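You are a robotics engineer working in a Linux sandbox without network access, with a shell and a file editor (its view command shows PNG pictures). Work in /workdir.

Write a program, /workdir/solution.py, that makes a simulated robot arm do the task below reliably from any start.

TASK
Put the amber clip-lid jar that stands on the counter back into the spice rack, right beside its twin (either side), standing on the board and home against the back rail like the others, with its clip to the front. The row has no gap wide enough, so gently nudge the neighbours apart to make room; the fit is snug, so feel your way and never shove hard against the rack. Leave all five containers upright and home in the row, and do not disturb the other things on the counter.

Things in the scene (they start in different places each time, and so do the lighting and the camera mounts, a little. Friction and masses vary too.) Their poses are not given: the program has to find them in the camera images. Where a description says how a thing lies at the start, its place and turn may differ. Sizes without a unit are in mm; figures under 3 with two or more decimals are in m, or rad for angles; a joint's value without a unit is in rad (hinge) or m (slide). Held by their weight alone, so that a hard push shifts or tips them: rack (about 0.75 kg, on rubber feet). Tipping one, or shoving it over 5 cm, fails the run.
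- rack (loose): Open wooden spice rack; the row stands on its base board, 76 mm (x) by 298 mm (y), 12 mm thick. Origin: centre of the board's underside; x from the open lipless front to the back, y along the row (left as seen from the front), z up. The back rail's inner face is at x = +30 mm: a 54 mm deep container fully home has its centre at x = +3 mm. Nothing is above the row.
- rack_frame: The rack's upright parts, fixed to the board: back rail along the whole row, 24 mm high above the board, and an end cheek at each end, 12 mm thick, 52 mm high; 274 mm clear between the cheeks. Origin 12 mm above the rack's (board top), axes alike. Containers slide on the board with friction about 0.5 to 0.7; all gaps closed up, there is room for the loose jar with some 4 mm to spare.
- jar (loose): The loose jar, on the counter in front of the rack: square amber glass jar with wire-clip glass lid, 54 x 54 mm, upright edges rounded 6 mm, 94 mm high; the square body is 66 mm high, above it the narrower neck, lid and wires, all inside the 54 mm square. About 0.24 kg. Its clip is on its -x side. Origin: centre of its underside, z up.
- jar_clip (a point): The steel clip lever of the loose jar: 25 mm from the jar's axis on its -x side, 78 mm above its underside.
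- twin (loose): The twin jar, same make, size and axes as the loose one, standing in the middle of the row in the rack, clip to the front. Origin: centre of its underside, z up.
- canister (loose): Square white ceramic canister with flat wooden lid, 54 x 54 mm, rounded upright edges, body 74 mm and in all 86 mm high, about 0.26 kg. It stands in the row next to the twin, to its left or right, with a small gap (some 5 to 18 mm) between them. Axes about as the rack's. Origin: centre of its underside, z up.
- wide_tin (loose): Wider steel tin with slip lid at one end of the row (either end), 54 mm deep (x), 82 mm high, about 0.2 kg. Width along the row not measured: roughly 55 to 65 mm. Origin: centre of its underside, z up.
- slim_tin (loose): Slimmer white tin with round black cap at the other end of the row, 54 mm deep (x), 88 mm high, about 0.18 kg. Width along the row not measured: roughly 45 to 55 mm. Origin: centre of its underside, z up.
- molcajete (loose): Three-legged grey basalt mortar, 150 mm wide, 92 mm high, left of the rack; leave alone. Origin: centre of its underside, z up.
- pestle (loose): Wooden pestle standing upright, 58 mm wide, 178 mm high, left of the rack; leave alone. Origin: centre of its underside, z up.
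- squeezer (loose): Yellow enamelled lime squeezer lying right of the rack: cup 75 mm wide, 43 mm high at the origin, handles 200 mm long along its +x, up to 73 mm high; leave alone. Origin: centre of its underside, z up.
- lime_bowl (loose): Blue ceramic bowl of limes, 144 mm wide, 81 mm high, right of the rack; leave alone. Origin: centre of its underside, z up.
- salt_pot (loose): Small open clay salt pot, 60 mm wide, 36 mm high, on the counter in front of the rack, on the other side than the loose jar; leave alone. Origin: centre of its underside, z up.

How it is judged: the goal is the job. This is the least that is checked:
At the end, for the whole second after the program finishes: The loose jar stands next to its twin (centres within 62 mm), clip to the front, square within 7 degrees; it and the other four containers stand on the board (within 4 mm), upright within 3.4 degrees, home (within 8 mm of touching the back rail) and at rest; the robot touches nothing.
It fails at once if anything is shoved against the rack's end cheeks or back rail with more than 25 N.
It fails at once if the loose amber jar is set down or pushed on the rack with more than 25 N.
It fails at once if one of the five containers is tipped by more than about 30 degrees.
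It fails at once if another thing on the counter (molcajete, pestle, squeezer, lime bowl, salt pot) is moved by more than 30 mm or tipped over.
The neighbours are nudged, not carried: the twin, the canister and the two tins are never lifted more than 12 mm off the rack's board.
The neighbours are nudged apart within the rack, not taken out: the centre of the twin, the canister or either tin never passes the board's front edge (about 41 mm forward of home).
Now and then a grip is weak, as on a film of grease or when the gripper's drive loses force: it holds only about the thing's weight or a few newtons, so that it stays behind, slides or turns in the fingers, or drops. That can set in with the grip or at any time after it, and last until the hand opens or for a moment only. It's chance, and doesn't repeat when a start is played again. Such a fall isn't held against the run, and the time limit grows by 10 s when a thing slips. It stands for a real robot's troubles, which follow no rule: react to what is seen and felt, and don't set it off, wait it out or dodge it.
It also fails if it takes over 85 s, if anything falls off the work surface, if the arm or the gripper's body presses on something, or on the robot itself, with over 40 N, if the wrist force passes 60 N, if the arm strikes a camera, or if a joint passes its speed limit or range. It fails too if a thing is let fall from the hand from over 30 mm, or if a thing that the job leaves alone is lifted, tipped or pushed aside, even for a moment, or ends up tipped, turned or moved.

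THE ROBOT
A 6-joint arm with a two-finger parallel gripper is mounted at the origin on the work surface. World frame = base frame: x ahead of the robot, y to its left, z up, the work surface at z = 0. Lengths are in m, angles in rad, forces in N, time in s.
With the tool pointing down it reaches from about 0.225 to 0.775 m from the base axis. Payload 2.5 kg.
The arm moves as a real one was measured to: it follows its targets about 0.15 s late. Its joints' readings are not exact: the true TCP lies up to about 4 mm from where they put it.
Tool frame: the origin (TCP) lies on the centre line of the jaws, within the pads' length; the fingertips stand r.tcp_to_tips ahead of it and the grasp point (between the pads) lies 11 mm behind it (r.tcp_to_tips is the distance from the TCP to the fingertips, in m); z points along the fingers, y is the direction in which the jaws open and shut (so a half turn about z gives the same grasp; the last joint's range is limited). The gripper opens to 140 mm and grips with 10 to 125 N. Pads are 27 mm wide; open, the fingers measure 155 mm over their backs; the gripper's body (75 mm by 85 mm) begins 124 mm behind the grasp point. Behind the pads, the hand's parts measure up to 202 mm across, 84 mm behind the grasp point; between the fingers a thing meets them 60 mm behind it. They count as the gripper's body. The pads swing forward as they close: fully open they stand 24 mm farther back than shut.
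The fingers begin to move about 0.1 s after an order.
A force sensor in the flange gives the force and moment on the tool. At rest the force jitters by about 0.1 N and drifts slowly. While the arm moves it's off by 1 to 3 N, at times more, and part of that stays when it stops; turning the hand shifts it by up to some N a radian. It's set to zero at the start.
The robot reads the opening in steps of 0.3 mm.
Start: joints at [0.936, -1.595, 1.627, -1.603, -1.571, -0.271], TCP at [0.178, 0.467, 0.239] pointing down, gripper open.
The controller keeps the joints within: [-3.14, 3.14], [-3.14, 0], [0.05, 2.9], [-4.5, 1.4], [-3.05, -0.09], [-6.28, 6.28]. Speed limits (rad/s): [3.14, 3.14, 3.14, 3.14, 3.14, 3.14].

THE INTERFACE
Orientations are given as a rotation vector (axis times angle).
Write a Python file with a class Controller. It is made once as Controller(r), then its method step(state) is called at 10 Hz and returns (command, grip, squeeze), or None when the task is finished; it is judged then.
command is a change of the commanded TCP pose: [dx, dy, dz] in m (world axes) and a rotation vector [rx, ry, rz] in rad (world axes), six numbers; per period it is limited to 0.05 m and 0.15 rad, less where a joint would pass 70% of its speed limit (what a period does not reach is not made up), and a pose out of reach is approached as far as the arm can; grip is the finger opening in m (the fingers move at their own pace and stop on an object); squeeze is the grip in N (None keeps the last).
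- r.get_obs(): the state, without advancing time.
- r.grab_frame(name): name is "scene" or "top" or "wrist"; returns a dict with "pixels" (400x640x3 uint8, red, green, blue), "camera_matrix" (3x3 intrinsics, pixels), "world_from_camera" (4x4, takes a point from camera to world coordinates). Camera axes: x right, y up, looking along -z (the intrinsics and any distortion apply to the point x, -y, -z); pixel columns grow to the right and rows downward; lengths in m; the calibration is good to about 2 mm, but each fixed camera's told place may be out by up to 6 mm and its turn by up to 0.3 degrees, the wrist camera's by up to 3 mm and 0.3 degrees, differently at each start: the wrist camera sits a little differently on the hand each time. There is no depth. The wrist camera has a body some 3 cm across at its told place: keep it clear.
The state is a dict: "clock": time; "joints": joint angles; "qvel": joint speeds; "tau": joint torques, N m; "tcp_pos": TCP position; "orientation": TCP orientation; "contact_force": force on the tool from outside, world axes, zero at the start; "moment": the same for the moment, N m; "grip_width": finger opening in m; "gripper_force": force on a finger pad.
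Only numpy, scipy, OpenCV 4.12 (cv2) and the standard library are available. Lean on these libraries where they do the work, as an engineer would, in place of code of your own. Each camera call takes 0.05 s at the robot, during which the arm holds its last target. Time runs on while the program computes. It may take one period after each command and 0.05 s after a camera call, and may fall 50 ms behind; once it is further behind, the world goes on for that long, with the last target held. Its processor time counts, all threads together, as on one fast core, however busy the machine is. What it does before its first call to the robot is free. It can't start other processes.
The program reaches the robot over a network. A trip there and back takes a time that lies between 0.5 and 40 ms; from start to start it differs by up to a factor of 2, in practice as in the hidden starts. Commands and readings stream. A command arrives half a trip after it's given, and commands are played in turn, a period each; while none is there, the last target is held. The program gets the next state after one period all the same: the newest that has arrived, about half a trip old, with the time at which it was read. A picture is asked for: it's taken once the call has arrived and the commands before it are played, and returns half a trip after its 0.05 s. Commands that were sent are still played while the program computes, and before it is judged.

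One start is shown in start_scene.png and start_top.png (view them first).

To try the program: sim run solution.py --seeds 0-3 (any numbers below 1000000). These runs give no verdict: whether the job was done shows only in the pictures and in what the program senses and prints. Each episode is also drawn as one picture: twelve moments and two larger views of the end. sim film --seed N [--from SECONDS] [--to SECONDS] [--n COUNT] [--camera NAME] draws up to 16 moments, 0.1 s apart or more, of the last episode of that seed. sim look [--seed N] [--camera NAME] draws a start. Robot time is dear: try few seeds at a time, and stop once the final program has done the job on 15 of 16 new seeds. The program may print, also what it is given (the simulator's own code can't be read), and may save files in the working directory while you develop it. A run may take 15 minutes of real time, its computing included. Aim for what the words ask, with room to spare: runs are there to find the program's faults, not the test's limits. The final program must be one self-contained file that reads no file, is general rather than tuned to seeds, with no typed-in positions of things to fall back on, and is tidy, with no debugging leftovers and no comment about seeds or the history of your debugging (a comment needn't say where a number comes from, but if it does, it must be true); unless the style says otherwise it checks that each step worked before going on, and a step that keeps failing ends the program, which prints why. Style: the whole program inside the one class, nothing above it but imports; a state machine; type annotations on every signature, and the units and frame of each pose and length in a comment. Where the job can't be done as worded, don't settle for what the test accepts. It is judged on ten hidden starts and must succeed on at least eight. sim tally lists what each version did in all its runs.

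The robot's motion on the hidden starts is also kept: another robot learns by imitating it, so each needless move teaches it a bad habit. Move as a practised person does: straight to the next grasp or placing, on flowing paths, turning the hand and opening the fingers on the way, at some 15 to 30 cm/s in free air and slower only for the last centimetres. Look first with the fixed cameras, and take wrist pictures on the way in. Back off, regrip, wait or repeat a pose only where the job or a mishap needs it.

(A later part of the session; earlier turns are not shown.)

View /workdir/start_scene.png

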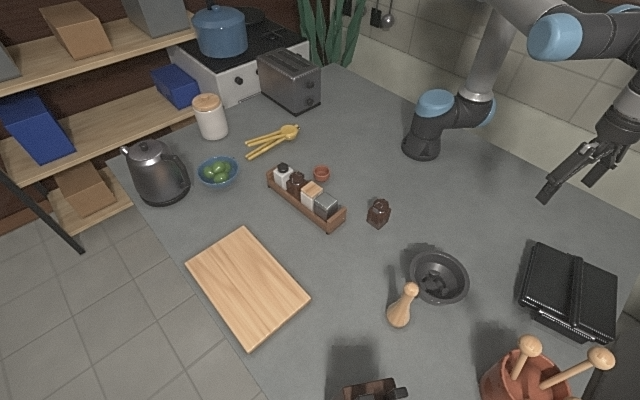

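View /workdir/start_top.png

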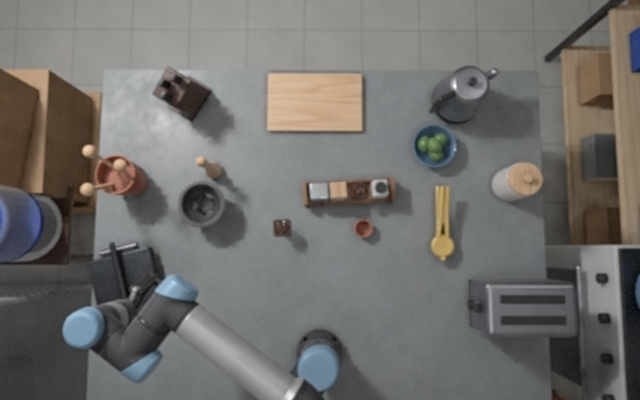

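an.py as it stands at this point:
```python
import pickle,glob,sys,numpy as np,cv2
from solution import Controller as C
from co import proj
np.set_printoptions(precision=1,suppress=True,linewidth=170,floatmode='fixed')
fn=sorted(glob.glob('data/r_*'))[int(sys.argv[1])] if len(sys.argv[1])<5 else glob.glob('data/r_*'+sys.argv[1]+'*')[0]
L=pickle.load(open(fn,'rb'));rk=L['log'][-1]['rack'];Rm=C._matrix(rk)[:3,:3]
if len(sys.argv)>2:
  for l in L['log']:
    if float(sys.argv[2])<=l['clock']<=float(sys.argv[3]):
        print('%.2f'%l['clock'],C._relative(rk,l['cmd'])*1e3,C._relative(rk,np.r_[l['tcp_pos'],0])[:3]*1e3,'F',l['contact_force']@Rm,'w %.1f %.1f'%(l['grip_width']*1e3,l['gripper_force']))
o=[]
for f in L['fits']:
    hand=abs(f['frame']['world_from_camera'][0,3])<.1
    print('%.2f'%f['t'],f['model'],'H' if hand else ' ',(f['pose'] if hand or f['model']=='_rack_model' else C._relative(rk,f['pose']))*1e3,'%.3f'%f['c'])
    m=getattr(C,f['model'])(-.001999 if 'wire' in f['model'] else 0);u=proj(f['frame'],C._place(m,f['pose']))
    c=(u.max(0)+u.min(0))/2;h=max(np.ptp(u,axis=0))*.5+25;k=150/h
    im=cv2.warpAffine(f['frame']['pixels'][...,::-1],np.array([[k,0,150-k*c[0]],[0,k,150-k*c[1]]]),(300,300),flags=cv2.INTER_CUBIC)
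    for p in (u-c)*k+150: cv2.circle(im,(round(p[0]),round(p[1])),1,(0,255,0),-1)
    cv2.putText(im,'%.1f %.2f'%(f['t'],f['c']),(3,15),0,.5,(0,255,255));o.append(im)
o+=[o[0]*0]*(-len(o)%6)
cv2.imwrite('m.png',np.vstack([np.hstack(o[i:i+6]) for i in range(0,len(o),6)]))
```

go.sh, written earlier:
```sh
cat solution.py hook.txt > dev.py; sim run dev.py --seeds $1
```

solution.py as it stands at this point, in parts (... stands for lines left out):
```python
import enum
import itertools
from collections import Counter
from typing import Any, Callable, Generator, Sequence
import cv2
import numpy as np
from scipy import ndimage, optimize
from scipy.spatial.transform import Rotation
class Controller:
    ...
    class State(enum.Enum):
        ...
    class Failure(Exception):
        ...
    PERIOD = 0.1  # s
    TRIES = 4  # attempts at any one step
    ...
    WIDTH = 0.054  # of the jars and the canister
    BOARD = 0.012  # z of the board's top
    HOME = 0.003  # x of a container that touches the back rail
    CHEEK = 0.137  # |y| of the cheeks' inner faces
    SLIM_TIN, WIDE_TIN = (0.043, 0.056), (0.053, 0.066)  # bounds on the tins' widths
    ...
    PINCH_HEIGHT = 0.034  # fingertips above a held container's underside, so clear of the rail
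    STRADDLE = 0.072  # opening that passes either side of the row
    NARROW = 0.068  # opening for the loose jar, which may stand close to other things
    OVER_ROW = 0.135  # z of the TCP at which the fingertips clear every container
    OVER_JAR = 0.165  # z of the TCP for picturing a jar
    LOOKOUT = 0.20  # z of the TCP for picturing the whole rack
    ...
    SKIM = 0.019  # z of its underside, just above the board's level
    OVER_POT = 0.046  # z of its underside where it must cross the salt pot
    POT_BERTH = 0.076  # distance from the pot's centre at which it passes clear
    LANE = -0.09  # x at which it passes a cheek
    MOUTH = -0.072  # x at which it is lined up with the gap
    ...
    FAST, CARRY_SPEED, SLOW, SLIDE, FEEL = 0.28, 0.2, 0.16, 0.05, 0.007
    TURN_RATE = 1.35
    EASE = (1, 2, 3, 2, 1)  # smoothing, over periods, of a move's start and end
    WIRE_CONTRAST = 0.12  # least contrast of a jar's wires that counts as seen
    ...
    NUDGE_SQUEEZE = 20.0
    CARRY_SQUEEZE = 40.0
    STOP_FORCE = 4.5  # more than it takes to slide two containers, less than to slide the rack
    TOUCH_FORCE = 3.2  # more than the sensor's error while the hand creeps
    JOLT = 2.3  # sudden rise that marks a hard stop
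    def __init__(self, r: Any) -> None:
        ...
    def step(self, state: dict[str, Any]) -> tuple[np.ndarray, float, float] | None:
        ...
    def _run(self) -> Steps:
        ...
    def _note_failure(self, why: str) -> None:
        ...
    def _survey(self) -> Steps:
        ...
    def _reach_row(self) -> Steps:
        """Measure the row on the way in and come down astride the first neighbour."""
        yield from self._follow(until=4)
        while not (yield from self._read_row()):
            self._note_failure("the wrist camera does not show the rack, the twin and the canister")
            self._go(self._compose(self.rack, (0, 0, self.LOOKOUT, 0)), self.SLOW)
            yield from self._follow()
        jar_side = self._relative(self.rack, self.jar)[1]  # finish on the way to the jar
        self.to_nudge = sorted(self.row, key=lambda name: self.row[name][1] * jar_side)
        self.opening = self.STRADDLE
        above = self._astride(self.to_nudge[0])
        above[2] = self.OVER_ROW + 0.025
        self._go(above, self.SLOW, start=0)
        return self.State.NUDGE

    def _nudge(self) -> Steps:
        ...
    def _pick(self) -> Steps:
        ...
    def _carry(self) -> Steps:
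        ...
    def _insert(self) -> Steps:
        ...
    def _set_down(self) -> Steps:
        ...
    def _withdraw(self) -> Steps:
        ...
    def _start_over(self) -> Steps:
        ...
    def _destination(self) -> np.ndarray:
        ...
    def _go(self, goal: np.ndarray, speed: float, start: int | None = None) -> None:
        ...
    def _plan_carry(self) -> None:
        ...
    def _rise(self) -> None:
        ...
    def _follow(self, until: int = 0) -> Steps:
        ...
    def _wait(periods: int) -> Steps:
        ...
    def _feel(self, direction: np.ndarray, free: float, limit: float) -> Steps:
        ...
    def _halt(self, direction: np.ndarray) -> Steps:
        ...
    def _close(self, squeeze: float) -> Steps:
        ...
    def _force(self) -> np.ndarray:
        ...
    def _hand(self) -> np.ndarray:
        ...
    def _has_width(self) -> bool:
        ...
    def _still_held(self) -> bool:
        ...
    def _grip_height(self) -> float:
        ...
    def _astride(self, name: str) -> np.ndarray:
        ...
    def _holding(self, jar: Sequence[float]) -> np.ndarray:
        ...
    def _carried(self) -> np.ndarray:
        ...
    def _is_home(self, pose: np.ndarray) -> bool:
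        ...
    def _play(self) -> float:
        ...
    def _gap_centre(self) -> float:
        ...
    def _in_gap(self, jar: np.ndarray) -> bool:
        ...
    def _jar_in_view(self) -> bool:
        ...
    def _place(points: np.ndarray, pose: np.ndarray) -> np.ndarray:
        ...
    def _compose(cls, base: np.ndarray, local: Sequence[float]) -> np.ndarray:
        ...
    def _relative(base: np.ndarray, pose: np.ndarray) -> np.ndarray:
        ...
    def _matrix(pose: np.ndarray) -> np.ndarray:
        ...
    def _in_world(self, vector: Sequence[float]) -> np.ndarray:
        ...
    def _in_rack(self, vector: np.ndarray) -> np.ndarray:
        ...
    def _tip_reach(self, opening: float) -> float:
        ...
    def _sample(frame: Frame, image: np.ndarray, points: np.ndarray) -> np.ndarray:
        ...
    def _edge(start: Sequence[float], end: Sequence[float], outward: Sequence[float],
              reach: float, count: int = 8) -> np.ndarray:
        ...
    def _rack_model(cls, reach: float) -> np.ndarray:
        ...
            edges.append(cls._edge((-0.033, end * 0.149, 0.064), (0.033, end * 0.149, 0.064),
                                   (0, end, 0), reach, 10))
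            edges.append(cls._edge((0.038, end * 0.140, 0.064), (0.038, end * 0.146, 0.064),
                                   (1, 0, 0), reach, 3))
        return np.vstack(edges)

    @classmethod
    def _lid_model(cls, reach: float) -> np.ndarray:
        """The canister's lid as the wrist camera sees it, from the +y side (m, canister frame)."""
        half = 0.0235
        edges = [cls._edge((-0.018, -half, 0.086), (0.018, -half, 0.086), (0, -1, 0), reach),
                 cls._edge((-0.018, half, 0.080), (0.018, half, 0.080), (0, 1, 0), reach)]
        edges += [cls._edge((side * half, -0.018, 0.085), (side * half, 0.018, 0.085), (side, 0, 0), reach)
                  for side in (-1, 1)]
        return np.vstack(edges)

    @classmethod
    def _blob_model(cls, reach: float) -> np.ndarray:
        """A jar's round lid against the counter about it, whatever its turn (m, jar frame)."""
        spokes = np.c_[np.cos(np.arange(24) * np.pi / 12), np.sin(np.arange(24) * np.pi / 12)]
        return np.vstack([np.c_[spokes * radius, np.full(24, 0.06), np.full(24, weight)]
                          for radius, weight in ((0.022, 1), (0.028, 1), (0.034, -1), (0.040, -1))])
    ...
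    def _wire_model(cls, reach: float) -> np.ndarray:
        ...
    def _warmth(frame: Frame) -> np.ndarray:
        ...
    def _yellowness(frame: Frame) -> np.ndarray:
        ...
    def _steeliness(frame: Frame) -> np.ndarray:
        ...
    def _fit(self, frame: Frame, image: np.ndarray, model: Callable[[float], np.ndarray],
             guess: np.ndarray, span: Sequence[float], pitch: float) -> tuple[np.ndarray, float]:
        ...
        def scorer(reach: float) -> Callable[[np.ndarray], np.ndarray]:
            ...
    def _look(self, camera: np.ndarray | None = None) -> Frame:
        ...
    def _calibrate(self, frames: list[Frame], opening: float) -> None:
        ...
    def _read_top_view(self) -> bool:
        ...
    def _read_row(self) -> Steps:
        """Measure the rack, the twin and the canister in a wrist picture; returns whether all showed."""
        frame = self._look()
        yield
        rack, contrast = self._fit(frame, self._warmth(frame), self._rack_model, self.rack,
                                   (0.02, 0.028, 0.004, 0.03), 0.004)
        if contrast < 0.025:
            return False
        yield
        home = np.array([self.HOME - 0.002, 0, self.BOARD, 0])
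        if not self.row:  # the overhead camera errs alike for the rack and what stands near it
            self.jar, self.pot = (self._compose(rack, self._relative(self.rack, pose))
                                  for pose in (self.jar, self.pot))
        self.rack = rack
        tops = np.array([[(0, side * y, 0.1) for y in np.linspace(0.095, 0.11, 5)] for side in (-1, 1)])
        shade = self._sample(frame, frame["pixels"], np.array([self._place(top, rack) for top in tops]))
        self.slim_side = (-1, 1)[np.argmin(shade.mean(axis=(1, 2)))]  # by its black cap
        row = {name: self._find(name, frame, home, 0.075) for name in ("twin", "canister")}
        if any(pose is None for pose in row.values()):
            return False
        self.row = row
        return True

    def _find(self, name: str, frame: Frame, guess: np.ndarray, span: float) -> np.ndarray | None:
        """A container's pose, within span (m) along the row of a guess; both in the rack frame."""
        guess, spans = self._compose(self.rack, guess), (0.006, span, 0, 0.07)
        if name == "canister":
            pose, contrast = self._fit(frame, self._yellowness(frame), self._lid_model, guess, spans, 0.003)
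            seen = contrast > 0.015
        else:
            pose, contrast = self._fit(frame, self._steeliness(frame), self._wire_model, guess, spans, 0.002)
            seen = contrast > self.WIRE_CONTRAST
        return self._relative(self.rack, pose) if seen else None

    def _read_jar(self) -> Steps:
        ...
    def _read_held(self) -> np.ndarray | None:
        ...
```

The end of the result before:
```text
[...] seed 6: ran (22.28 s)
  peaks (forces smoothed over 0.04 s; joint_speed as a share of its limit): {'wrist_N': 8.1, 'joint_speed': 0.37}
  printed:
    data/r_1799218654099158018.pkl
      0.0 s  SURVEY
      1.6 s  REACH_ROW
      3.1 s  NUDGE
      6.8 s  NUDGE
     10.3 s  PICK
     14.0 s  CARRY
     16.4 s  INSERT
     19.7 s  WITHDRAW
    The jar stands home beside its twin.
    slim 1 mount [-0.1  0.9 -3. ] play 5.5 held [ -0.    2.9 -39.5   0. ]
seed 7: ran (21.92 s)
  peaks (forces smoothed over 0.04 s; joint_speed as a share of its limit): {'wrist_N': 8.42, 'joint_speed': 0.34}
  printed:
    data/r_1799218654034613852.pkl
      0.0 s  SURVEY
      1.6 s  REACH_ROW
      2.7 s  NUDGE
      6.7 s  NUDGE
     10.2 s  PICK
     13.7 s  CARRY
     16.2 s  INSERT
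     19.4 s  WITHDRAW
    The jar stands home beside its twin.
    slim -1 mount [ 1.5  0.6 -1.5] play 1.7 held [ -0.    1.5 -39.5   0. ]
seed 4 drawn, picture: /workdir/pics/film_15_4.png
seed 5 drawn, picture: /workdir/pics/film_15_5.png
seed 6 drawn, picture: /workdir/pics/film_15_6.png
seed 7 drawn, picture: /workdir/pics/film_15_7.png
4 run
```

```bash
cd /workdir; cat > sm.py <<'E'
import pickle,glob,sys,numpy as np,cv2
from solution import Controller as C
np.set_printoptions(precision=1,suppress=True,linewidth=170,floatmode='fixed')
o=[]
for fn in sorted(glob.glob('data/r_*'))[int(sys.argv[1]):]:
    L=pickle.load(open(fn,'rb'));rk=L['log'][-1]['rack'];Rm=C._matrix(rk)[:3,:3];F=L['fits']
    H=[f for f in F if abs(f['frame']['world_from_camera'][0,3])<.1]
    jw=[f for f in F if f['span'][3]>3]
    print(fn[-13:-4],'rackz %.1f'%(rk[2]*1e3),'jar',[(C._relative(rk,f['pose'])*[1e3,1e3,0,57.3]).round().astype(int).tolist()+[round(float(f['c']),2)] for f in jw])
    print('   heldy',np.array([f['pose'][1]*1e3 for f in H]),'minc %.2f'%min([f['c'] for f in H]+[9]),'lidc %.3f'%min(f['c'] for f in F if f['model']=='_lid_model'),'rackc %.3f'%F[1]['c'],'row c %.2f'%F[2]['c'])
    print('   final',*[(C._relative(rk,f['pose'])*[1e3,1e3,0,57.3])[[0,1,3]] for f in F[-3:]])
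    ins=[l for l in L['log'] if l['gripper_force']>30 and -.06<C._relative(rk,np.r_[l['tcp_pos'],0])[0]<0.0 and abs(C._relative(rk,np.r_[l['tcp_pos'],0])[1])<.03]
    if ins:
        f=np.array([l['contact_force']@Rm for l in ins]);print('   insertion F range',(f-f[0]).min(0),(f-f[0]).max(0),'release at',C._relative(rk,np.r_[[l for l in L['log'] if l['gripper_force']>30][-1]['tcp_pos'],0])[:3]*1e3)
    im=L['frames'][-1][2]['pixels'][:,270:470,::-1].copy();cv2.putText(im,fn[-13:-4],(2,12),0,.4,(0,255,255));o.append(im)
o+=[o[0]*0]*(-len(o)%4)
cv2.imwrite('w.png',cv2.resize(np.vstack([np.hstack(o[i:i+4]) for i in range(0,len(o),4)]),None,fx=2,fy=2,interpolation=cv2.INTER_CUBIC))
E
python3 sm.py -4; python3 an.py 654099158 10 19.8
```

View /workdir/w.png

View /workdir/m.png

```text
872104071 rackz -0.4 jar [[-56, 210, 0, 5, 0.31]]
   heldy [1.5 1.5 1.5 1.5 1.5 1.5 1.5] minc 0.29 lidc 0.039 rackc 0.074 row c 0.27
   final [ 2.7  7.7 -0.4] [ 2.2 63.0  0.7] [  2.7 -46.7   0.1]
   insertion F range [-1.2 -0.2 -1.1] [1.5 0.9 0.5] release at [ 2.9  7.4 52.3]
034613852 rackz -2.1 jar [[-86, -221, 0, 23, 0.27]]
   heldy [1.5 1.5 1.5 1.6 1.6 1.6 1.6 1.6] minc 0.29 lidc 0.042 rackc 0.072 row c 0.27
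   final [ 2.1 -4.3 -0.3] [ 2.4 51.1  0.1] [  1.9 -59.4  -0.4]
   insertion F range [-1.6 -1.9 -1.3] [0.0 0.4 0.3] release at [ 2.1 -4.9 52.2]
099158018 rackz 0.7 jar [[-175, 209, 0, 55, 0.3]]
   heldy [2.9 3.0 3.0 3.0 2.7 2.7 2.8] minc 0.25 lidc 0.041 rackc 0.066 row c 0.24
   final [3.2 7.2 0.2] [  2.0 -49.2   0.4] [ 1.5 62.5 -0.2]
   insertion F range [-0.4 -1.4 -0.8] [0.7 0.3 0.7] release at [ 3.8  5.4 52.1]
647354685 rackz -2.1 jar [[-86, -305, 0, 96, 0.21]]
   heldy [0.7 0.7 0.7 0.7 0.8 0.7 0.7 0.9 0.9 0.8 0.8] minc 0.22 lidc 0.041 rackc 0.063 row c 0.25
   final [ 2.3 -4.1  0.6] [  2.4 -61.7  -0.4] [ 2.9 51.5 -0.1]
   insertion F range [-0.6 -1.4 -0.4] [0.7 0.8 1.1] release at [ 2.3 -4.8 52.3]
10.07 [ 2.0 63.7 51.5  0.0] [ 2.1 64.1 51.7] F [-1.0 -5.9  0.5] w 53.5 21.2
10.17 [ 2.0 63.7 51.5  0.0] [ 2.1 63.8 51.7] F [-1.4 -1.1  1.4] w 53.5 21.3
10.27 [ 2.0 63.7 53.4  0.0] [ 1.9 63.8 51.5] F [-1.1  0.3 -0.0] w 71.7 0.0
10.42 [ 2.0 63.7 58.9  0.0] [ 1.9 63.7 51.7] F [-1.7 -0.1  0.1] w 72.0 0.0
10.52 [ 2.0 63.7 69.9  0.0] [ 1.9 63.7 53.3] F [-0.9  0.6 -0.2] w 72.0 0.0
10.62 [ 2.0 63.7 84.6  0.0] [ 1.8 63.7 57.8] F [-0.9 -0.3 -0.5] w 72.0 0.0
10.72 [  2.0  63.7 101.2   0.0] [ 1.9 63.7 66.8] F [-0.4 -1.0 -1.5] w 72.0 0.0
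10.82 [ -0.1  65.5 116.3   0.0] [ 2.0 63.7 79.8] F [-0.5 -0.3 -0.9] w 72.0 0.0
10.92 [ -6.4  70.8 128.4   0.0] [ 1.9 63.9 95.0] F [-1.4  0.2  0.6] w 72.0 0.0
11.02 [-18.9  81.6 136.1   0.0] [  0.2  65.4 110.1] F [-1.7  0.1  0.8] w 72.0 0.0
11.12 [-35.7  95.9 140.9   0.0] [ -5.1  69.8 122.9] F [-0.0 -0.5  1.3] w 72.0 0.0
11.22 [-54.5 112.0 144.3   0.0] [-15.4  78.7 132.3] F [ 0.8 -0.7  1.4] w 72.0 0.0
11.32 [-73.4 128.2 147.6   0.0] [-30.1  91.5 138.6] F [-1.1 -0.3  0.2] w 72.0 0.0
11.42 [-92.2 144.3 150.9   0.0] [-47.6 106.6 142.9] F [-1.5  1.1 -0.1] w 72.0 0.0
11.57 [-111.1  160.4  154.3    0.0] [-70.5 126.1 147.4] F [-0.6 -1.1  0.4] w 72.0 0.0
11.67 [-130.0  176.6  157.2   13.2] [-86.1 139.5 150.1] F [ 0.9 -1.0  0.6] w 72.0 0.0
11.77 [-147.1  190.9  158.9   52.9] [-104.0  154.9  153.2] F [ 1.0 -0.1  0.9] w 72.0 0.0
11.87 [-160.3  201.7  158.7  132.2] [-122.5  170.7  156.2] F [0.6 0.4 0.4] w 68.1 0.0
11.97 [-167.5  207.1  156.6  237.9] [-139.7  185.2  158.1] F [-2.1 -1.2  1.1] w 68.1 0.0
12.07 [-170.5  208.9  153.3  356.9] [-153.8  196.7  158.5] F [-3.3 -0.4  0.7] w 68.1 0.0
12.17 [-171.5  208.9  149.6  475.9] [-163.2  203.9  157.1] F [-1.6  1.2  1.0] w 68.1 0.0
12.27 [-172.5  208.9  146.0  594.8] [-168.3  207.4  154.4] F [-2.8 -0.3  0.8] w 68.1 0.0
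12.37 [-173.4  209.0  142.3  713.8] [-170.6  208.5  151.0] F [-1.2 -1.0  1.2] w 68.1 0.0
12.47 [-174.3  209.0  137.3  819.5] [-172.0  208.9  147.4] F [-1.9  0.3  0.1] w 68.1 0.0
12.57 [-175.0  209.0  129.6  898.8] [-173.0  209.0  143.5] F [-3.3  0.0  0.5] w 68.1 0.0
12.67 [-175.3  209.0  117.7  938.5] [-173.9  209.0  138.7] F [-4.7 -1.6  0.9] w 68.1 0.0
12.77 [-175.4  209.0  103.2  951.7] [-174.5  209.0  131.7] F [-4.0 -1.9  1.0] w 68.1 0.0
12.87 [-175.4  209.0   87.3  951.7] [-174.8  209.0  121.3] F [-6.3 -0.4  1.1] w 68.1 0.0
12.97 [-175.4  209.0   71.4  951.7] [-175.0  209.0  108.0] F [-4.1 -1.7  0.6] w 68.1 0.0
13.07 [-175.4  209.0   57.2  951.7] [-175.1  209.0   93.0] F [-2.3 -2.5 -0.3] w 68.1 0.0
13.17 [-175.4  209.0   46.6  951.7] [-175.1  209.0   77.5] F [-2.4 -0.0 -0.1] w 68.1 0.0
13.27 [-175.4  209.0   41.3  951.7] [-175.2  209.0   63.2] F [-4.5 -1.5 -1.0] w 68.1 0.0
13.37 [-175.4  209.0   39.5  951.7] [-175.4  209.0   51.7] F [-4.3 -1.8 -0.1] w 68.1 0.0
13.47 [-175.4  209.0   39.5  951.7] [-175.5  209.0   44.5] F [-4.3 -1.2 -0.2] w 68.1 0.0
13.57 [-175.4  209.0   39.5  951.7] [-175.5  209.0   41.1] F [-4.0 -1.4  0.4] w 68.1 0.0
13.67 [-175.4  209.0   39.5  951.7] [-175.5  209.0   39.9] F [-3.8 -1.4  0.4] w 68.1 0.0
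13.77 [-175.4  209.0   39.5  951.7] [-175.1  209.0   39.9] F [-4.8 -0.8  8.1] w 52.8 43.1
13.87 [-175.4  209.0   39.5  951.7] [-175.1  209.0   39.9] F [-4.5 -1.5  6.6] w 52.5 42.7
13.97 [-175.4  209.0   40.6  951.7] [-175.1  209.0   39.9] F [-4.8 -1.6  6.6] w 52.5 42.7
14.12 [-175.4  209.0   43.8  951.7] [-175.2  209.0   40.0] F [-3.6 -1.5  2.0] w 52.5 42.3
14.22 [-175.4  209.0   49.0  951.7] [-175.6  209.0   40.5] F [-4.1 -0.9 -1.2] w 52.5 42.0
14.32 [-175.4  209.0   54.3  951.7] [-175.6  209.0   43.0] F [-4.0 -0.5 -1.9] w 52.5 42.0
14.42 [-175.4  209.0   57.5  951.7] [-175.6  209.0   47.2] F [-4.8 -0.4 -2.4] w 52.5 42.0
14.52 [-174.5  207.1   58.5  938.5] [-175.5  209.0   52.0] F [-4.1 -0.8 -1.2] w 52.5 42.0
14.68 [-171.7  201.5   58.5  898.8] [-175.3  208.8   56.7] F [-3.5 -1.3 -1.6] w 52.5 42.0
14.78 [-166.2  190.2   58.5  819.5] [-174.6  207.2   57.8] F [-4.4 -0.8 -1.8] w 52.5 42.0
14.88 [-158.9  175.1   58.5  713.8] [-172.3  202.5   58.3] F [-3.8 -0.0 -2.1] w 52.5 42.0
14.97 [-150.6  158.2   58.5  594.8] [-167.7  193.3   58.4] F [-5.3  0.2 -1.4] w 52.5 42.0
15.12 [-142.3  141.3   58.5  475.9] [-159.7  176.9   58.4] F [-2.9  1.9 -1.7] w 52.5 42.0
15.22 [-134.0  124.3   58.5  356.9] [-153.1  163.5   58.4] F [-2.3  1.7 -1.9] w 52.5 42.0
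15.32 [-125.6  107.3   58.5  237.9] [-145.2  147.6   58.4] F [-3.7  0.7 -2.1] w 52.5 42.0
15.43 [-117.0   90.3   58.5  132.2] [-137.0  130.9   58.4] F [-1.8  1.5 -2.2] w 52.5 42.0
15.57 [-108.1   73.3   58.5   52.9] [-126.8  109.9   58.4] F [-3.5  1.4 -2.6] w 52.5 42.0
15.68 [-99.2  56.3  58.5  13.2] [-119.6   95.9   58.5] F [-0.6  0.9 -1.8] w 52.5 42.0
15.78 [-90.1  39.3  58.5   0.0] [-111.3   79.8   58.5] F [-0.8 -1.1 -1.0] w 52.5 42.0
15.88 [-82.1  24.3  58.5   0.0] [-102.4   63.0   58.5] F [-1.5 -0.4 -2.9] w 52.5 42.0
16.02 [-76.0  13.0  58.5   0.0] [-91.6  42.2  58.4] F [-1.8  0.6 -0.7] w 52.5 42.0
16.18 [-73.0   7.3  58.5   0.0] [-83.2  26.2  58.4] F [-1.0 -0.0 -1.5] w 52.5 42.0
16.28 [-72.0   5.5  58.5   0.0] [-78.4  17.3  58.4] F [-1.1 -1.1 -2.5] w 52.5 42.0
16.38 [-67.0   5.5  58.5   0.0] [-74.8  10.6  58.4] F [-0.9 -0.3 -1.3] w 52.5 42.0
16.53 [-62.0   5.5  58.5   0.0] [-72.0   6.3  58.3] F [-1.7 -0.3 -1.1] w 52.5 42.0
16.63 [-57.0   5.5  58.5   0.0] [-68.5   5.7  58.4] F [-0.8 -0.6 -1.9] w 52.5 42.0
16.73 [-52.0   5.5  58.5   0.0] [-63.9   5.6  58.4] F [-0.9 -0.2 -2.1] w 52.5 42.0
16.83 [-49.5   5.5  58.5   0.0] [-59.0   5.5  58.4] F [-1.7  0.6 -1.6] w 52.5 42.0
16.93 [-47.0   5.5  58.5   0.0] [-54.3   5.5  58.4] F [-1.2  0.4 -0.9] w 52.5 42.0
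17.03 [-44.5   5.5  58.5   0.0] [-50.9   5.5  58.4] F [-1.3 -0.8 -2.4] w 52.5 42.0
17.13 [-42.0   5.5  58.5   0.0] [-48.2   5.5  58.4] F [-1.7  0.7 -1.7] w 52.5 42.0
17.23 [-39.5   5.5  58.5   0.0] [-45.6   5.5  58.4] F [-2.0  0.4 -1.8] w 52.5 42.0
17.33 [-37.0   5.5  58.5   0.0] [-43.1   5.5  58.4] F [-2.1  0.9 -2.4] w 52.5 42.0
17.43 [-32.0   5.5  58.5   0.0] [-40.6   5.5  58.4] F [-1.4  0.8 -2.2] w 52.5 42.0
17.53 [-27.0   5.5  58.5   0.0] [-37.8   5.5  58.4] F [-1.0  0.6 -2.0] w 52.5 42.0
17.63 [-22.0   5.5  58.5   0.0] [-33.7   5.5  58.4] F [-2.1  0.4 -2.3] w 52.5 42.0
17.73 [-17.0   5.5  54.5   0.0] [-29.0   5.5  58.4] F [-1.4  0.0 -2.0] w 52.5 42.0
17.83 [-12.0   5.5  54.5   0.0] [-24.0   5.5  57.9] F [-1.3  0.2 -1.4] w 52.5 42.0
17.93 [-7.0  5.5 54.5  0.0] [-19.0   5.5  55.9] F [-1.4 -0.5 -2.1] w 52.5 42.0
18.03 [-2.0  5.5 54.5  0.0] [-14.1   5.5  54.7] F [-1.5  0.7 -1.9] w 52.5 42.0
18.13 [ 0.0  5.5 54.5  0.0] [-9.1  5.5 54.5] F [-1.1 -0.1 -1.6] w 52.5 42.0
18.23 [ 0.7  5.5 54.5  0.0] [-4.4  5.5 54.4] F [-1.1  0.3 -1.7] w 52.5 42.0
18.33 [ 1.4  5.5 54.5  0.0] [-1.5  5.5 54.4] F [-1.6 -0.5 -1.7] w 52.5 42.0
18.43 [ 2.1  5.5 54.5  0.0] [-0.0  5.5 54.3] F [-1.2  0.2 -1.7] w 52.5 42.0
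18.53 [ 2.8  5.5 54.5  0.0] [ 0.9  5.5 54.3] F [-1.5  0.6 -1.5] w 52.5 42.0
18.63 [ 3.5  5.5 54.5  0.0] [ 1.7  5.5 54.4] F [-1.6 -0.0 -1.6] w 52.5 42.0
18.73 [ 4.2  5.5 54.5  0.0] [ 2.4  5.5 54.3] F [-1.0  0.1 -1.3] w 52.5 42.0
18.83 [ 4.9  5.5 54.5  0.0] [ 3.1  5.5 54.3] F [-1.6  0.4 -1.6] w 52.5 42.0
18.93 [ 5.6  5.5 54.5  0.0] [ 3.8  5.5 54.3] F [-1.7 -0.2 -1.9] w 52.5 42.0
19.03 [ 3.8  5.5 54.5  0.0] [ 4.1  5.5 54.2] F [-5.8  0.6 -0.8] w 52.5 42.1
19.13 [ 3.8  5.5 53.8  0.0] [ 4.2  5.5 54.0] F [-6.3  0.2 -0.7] w 52.5 42.1
19.23 [ 3.8  5.5 53.1  0.0] [ 4.0  5.5 54.1] F [-2.3  0.3 -1.8] w 52.5 42.0
19.33 [ 3.8  5.5 52.4  0.0] [ 3.8  5.5 53.8] F [-1.2  0.5 -1.7] w 52.5 42.0
19.43 [ 3.8  5.5 51.7  0.0] [ 3.7  5.5 53.2] F [-0.8  0.3 -1.2] w 52.5 42.0
19.53 [ 3.8  5.5 51.0  0.0] [ 3.7  5.5 52.5] F [-1.4  0.1 -1.5] w 52.5 42.0
19.63 [ 3.8  5.5 52.4  0.0] [ 3.9  5.5 52.1] F [-2.2  0.9  4.6] w 52.5 42.6
19.73 [ 3.8  5.5 52.4  0.0] [ 3.9  5.5 52.0] F [-4.0  0.9  6.9] w 52.5 42.9
0.00 _rack_model   [ 617.9 -104.3    0.0  -45.9] 0.017
3.01 _rack_model   [ 619.9 -102.3    0.7  -49.9] 0.066
3.11 _wire_model   [  0.7 -34.4  12.0  49.0] 0.239
3.11 _lid_model   [-1.7 37.1 12.0 23.4] 0.041
6.81 _wire_model   [  1.4 -48.4  12.0  17.4] 0.292
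10.27 _lid_model   [ 1.1 65.1 12.0  1.4] 0.053
11.57 _blob_model   [-176.1  209.4    0.0    0.0] 0.257
11.67 _wire_model   [-175.4  209.0    0.0  951.7] 0.302
13.97 _wire_model H [ -0.7   2.9 -39.5   0.0] 0.269
14.52 _wire_model H [ -0.7   3.0 -39.5   0.0] 0.268
14.97 _wire_model H [ -0.7   3.0 -39.5   0.0] 0.275
15.43 _wire_model H [ -0.7   3.0 -39.5   0.0] 0.282
15.88 _wire_model H [ -0.8   2.7 -39.5   0.0] 0.257
16.02 _wire_model H [ -0.9   2.7 -39.5   0.0] 0.253
16.38 _wire_model H [ -0.8   2.8 -39.5   0.0] 0.246
20.93 _wire_model   [ 3.2  7.2 12.0  4.1] 0.293
20.93 _wire_model   [  2.0 -49.2  12.0   7.5] 0.299
20.93 _lid_model   [ 1.5 62.5 12.0 -3.6] 0.045
```

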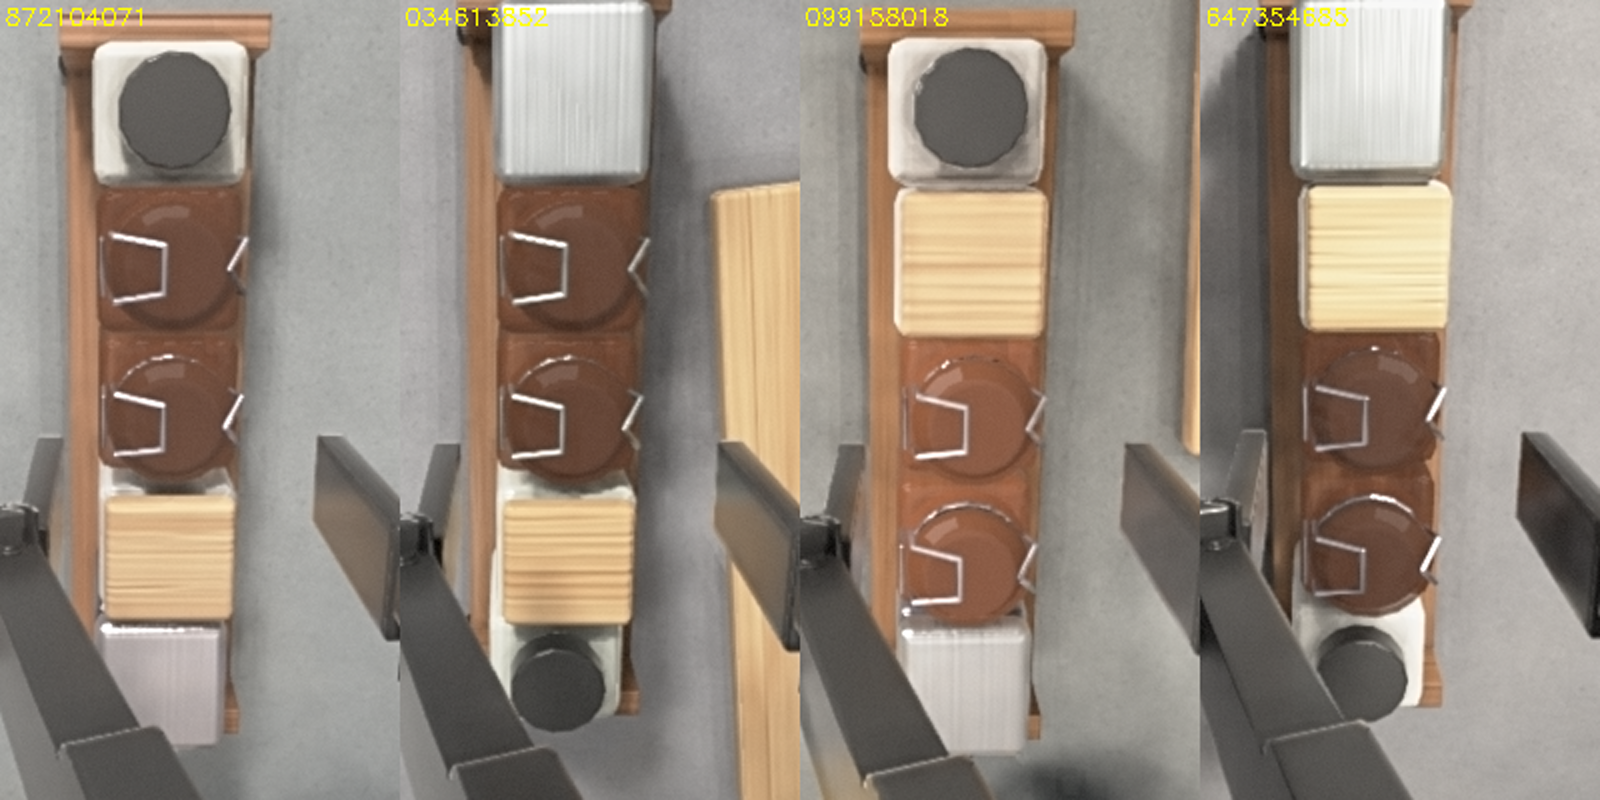

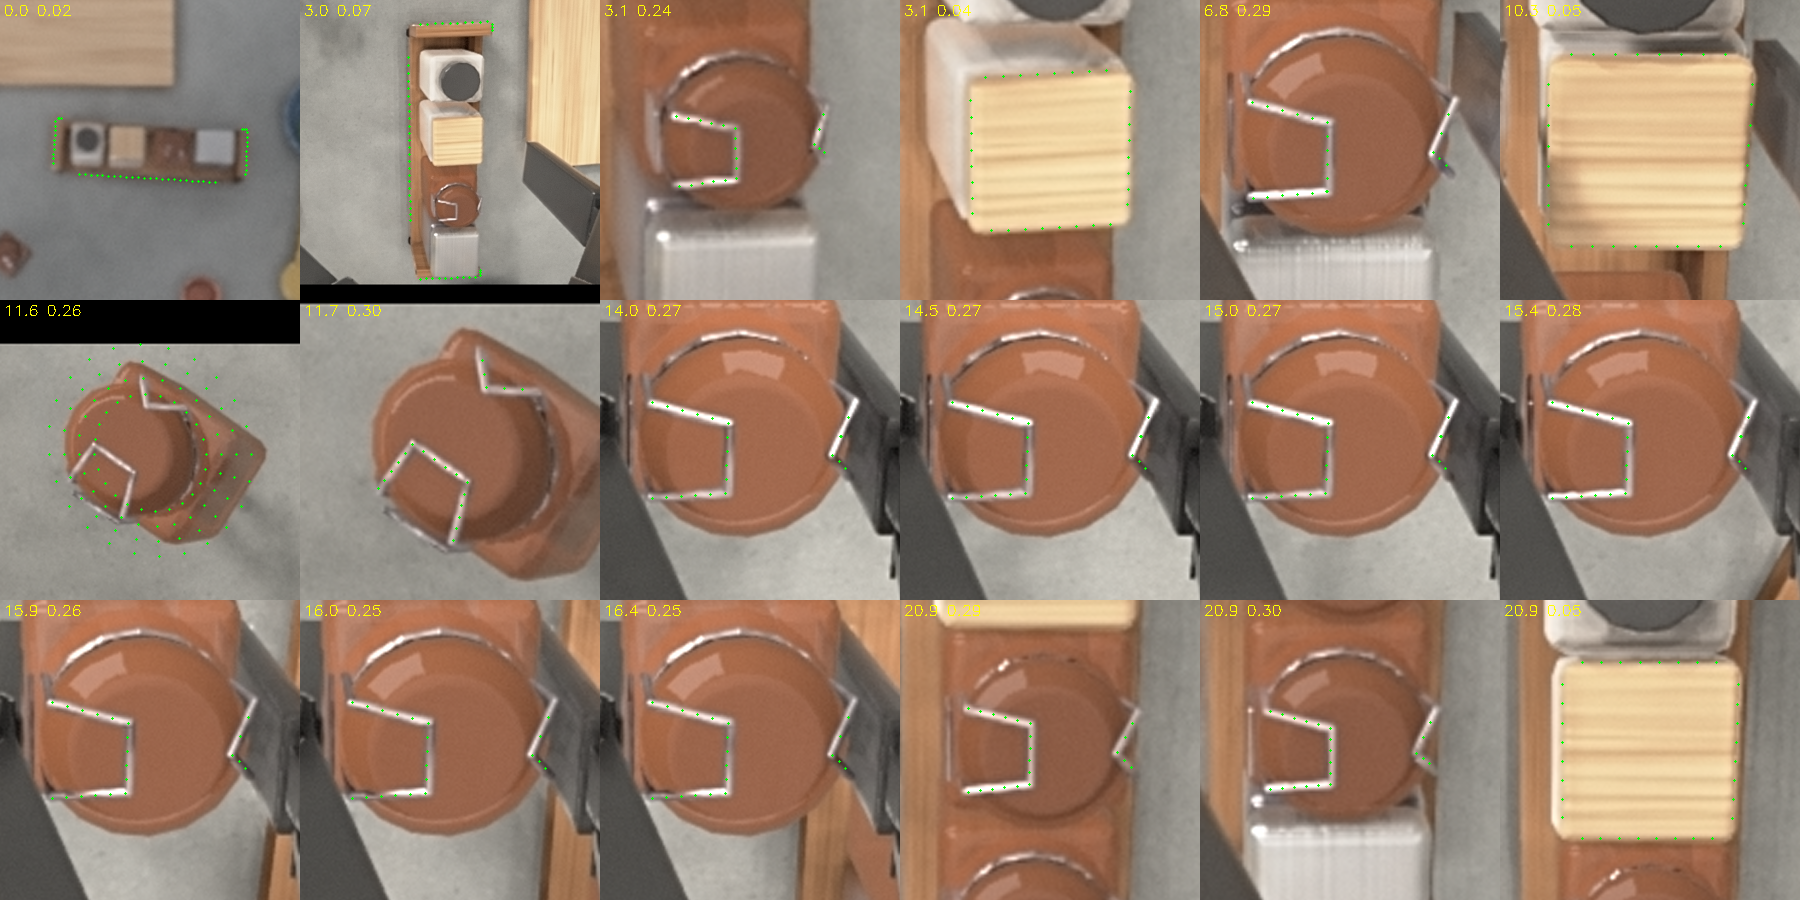

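```bash
cd /workdir; cat > ed.py <<'E'
s=open('solution.py').read()
def rep(a,b):
    global s
    assert s.count(a)==1,a
    s=s.replace(a,b)
def body(name,new):
    global s
    i=s.index('    def %s('%name)
    j=min(k for k in (s.find('\n\n    def ',i),s.find('\n\n    @',i),s.find('\n\n    # ---',i),len(s)-1) if k>0)
    s=s[:i]+new.strip('\n')+s[j:]
def save(): open('solution.py','w').write(s)
E
python3 - <<'E'
from ed import *
body('_lid_model','''
    def _lid_model(cls, reach: float) -> np.ndarray:
        """The canister's lid as the wrist camera sees it, from the +y side (m, canister frame)."""
        half, top, rim = 0.024, 0.083, 0.076
        edges = [cls._edge((-0.018, -half, top), (0.018, -half, top), (0, -1, 0), reach),
                 cls._edge((-0.018, half, rim), (0.018, half, rim), (0, 1, 0), reach)]
        edges += [cls._edge((side * half, -0.018, top), (side * half, 0.018, top), (side, 0, 0), reach)
                  for side in (-1, 1)]
        return np.vstack(edges)
''')
rep('''        yield from self._follow(until=4)
''','''        while np.any(abs(self._relative(self.rack, self._hand())[:2]) > (0.09, 0.075)) and len(self.plan):
            yield  # until both cheeks show between the fingers
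''')
rep("if contrast < 0.025:","if contrast < 0.025 or abs(rack[2]) > 0.007:")
save()
E
bash go.sh 10,12,15,28 2>&1 | grep -v "SURVEY\|REACH"; python3 sm.py -4
```

View /workdir/w.png

```text
seed 10: ran (24.14 s)
  peaks (forces smoothed over 0.04 s; joint_speed as a share of its limit): {'wrist_N': 11.83, 'joint_speed': 0.54}
  printed:
    data/r_1799218896759125154.pkl
      2.6 s  NUDGE
      6.6 s  NUDGE
     10.2 s  PICK
     15.2 s  CARRY
     18.3 s  INSERT
     21.6 s  WITHDRAW
    The jar stands home beside its twin.
    slim -1 mount [2.8 1.4 1.5] play 3.2 held [ -0.    0.4 -39.5   0. ]
seed 12: ran (32.14 s)
  peaks (forces smoothed over 0.04 s; joint_speed as a share of its limit): {'wrist_N': 8.5, 'joint_speed': 0.52}
  printed:
    data/r_1799218896899342346.pkl
      2.7 s  NUDGE
      7.2 s  NUDGE
     10.5 s  PICK
     15.5 s  CARRY
     16.0 s  the jar stayed behind
     16.0 s  SET_DOWN
     19.9 s  PICK
     22.9 s  CARRY
     26.4 s  INSERT
     29.6 s  WITHDRAW
    The jar stands home beside its twin.
    slim -1 mount [ 1.5  0.2 -2.6] play 4.0 held [  0.   -0.2 -39.5   0. ]
seed 15: ran (28.09 s)
  peaks (forces smoothed over 0.04 s; joint_speed as a share of its limit): {'wrist_N': 13.84, 'joint_speed': 0.41}
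  printed:
    data/r_1799218896800453542.pkl
      2.5 s  NUDGE
      7.6 s  the twin slipped instead of closing up
      7.6 s  NUDGE
      9.3 s  NUDGE
     13.3 s  the canister slipped instead of closing up
     13.3 s  NUDGE
     15.1 s  PICK
     19.3 s  CARRY
     22.4 s  INSERT
     25.5 s  WITHDRAW
    The jar stands home beside its twin.
    slim -1 mount [ 3.7  0.4 -3.1] play 3.8 held [ -0.    1.4 -39.5   0. ]
seed 28: ran (27.8 s)
  peaks (forces smoothed over 0.04 s; joint_speed as a share of its limit): {'wrist_N': 9.57, 'joint_speed': 0.43}
  printed:
    data/r_1799218896758474174.pkl
      2.4 s  the wrist camera does not show the rack, the twin and the canister
      3.2 s  NUDGE
      8.5 s  the canister slipped instead of closing up
      8.5 s  NUDGE
     10.7 s  NUDGE
     14.8 s  PICK
     19.0 s  CARRY
     22.1 s  INSERT
     25.2 s  WITHDRAW
    The jar stands home beside its twin.
    slim 1 mount [ 2.1 -1.6  0.2] play 4.6 held [ -0.    1.5 -39.5   0. ]
seed 10 drawn, picture: /workdir/pics/film_19_10.png
seed 12 drawn, picture: /workdir/pics/film_19_12.png
seed 15 drawn, picture: /workdir/pics/film_19_15.png
seed 28 drawn, picture: /workdir/pics/film_19_28.png
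4 run
758474174 rackz 0.9 jar [[30, -208, 0, -82, 0.23]]
   heldy [1.5 1.5 1.4 1.6 1.7 1.8 1.7 1.7 1.8] minc 0.18 lidc 0.047 rackc 0.070 row c 0.08
   final [ 1.8  7.6 -0.2] [  1.9 -48.0  -0.4] [ 2.4 64.0  0.1]
   insertion F range [-1.1 -0.9 -1.2] [0.9 0.5 1.8] release at [ 1.9  6.4 52.6]
759125154 rackz -1.6 jar [[-89, -232, 0, 133, 0.24]]
   heldy [0.4 0.4 0.4 0.5 0.4 0.6 0.8 0.9 0.9 0.9] minc 0.24 lidc 0.047 rackc 0.087 row c 0.27
   final [ 2.6 -4.5 -0.0] [ 2.2 50.7  0.1] [  2.4 -61.2   0.5]
   insertion F range [ 0.0 -1.9 -1.7] [1.5 0.7 2.1] release at [ 2.6 -5.3 52.3]
800453542 rackz -1.5 jar [[23, -229, 0, -79, 0.18]]
   heldy [1.4 1.3 1.4 1.7 1.7 1.6 1.5 1.5 1.5] minc 0.27 lidc 0.032 rackc 0.051 row c 0.15
   final [ 1.6 -4.1  0.2] [ 1.8 52.3  0.0] [  2.4 -60.4   0.0]
   insertion F range [-0.7 -0.9 -1.6] [0.8 0.4 1.5] release at [ 1.6 -4.3 52.3]
899342346 rackz -3.1 jar [[-166, 142, 0, -160, 0.28], [-165, 141, 0, -161, 0.3]]
   heldy [ 1.3  7.4 -0.2 -0.2 -0.2 -0.2 -0.2 -0.2 -0.1 -0.0 -0.1 -0.1 -0.2] minc 0.20 lidc 0.043 rackc 0.096 row c 0.25
   final [ 3.3 -5.2  0.4] [  2.7 -62.1  -0.3] [ 3.4 51.0 -0.5]
   insertion F range [-1.7 -0.5 -1.0] [0.5 0.8 0.0] release at [ 2.6 -5.3 52.3]
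```

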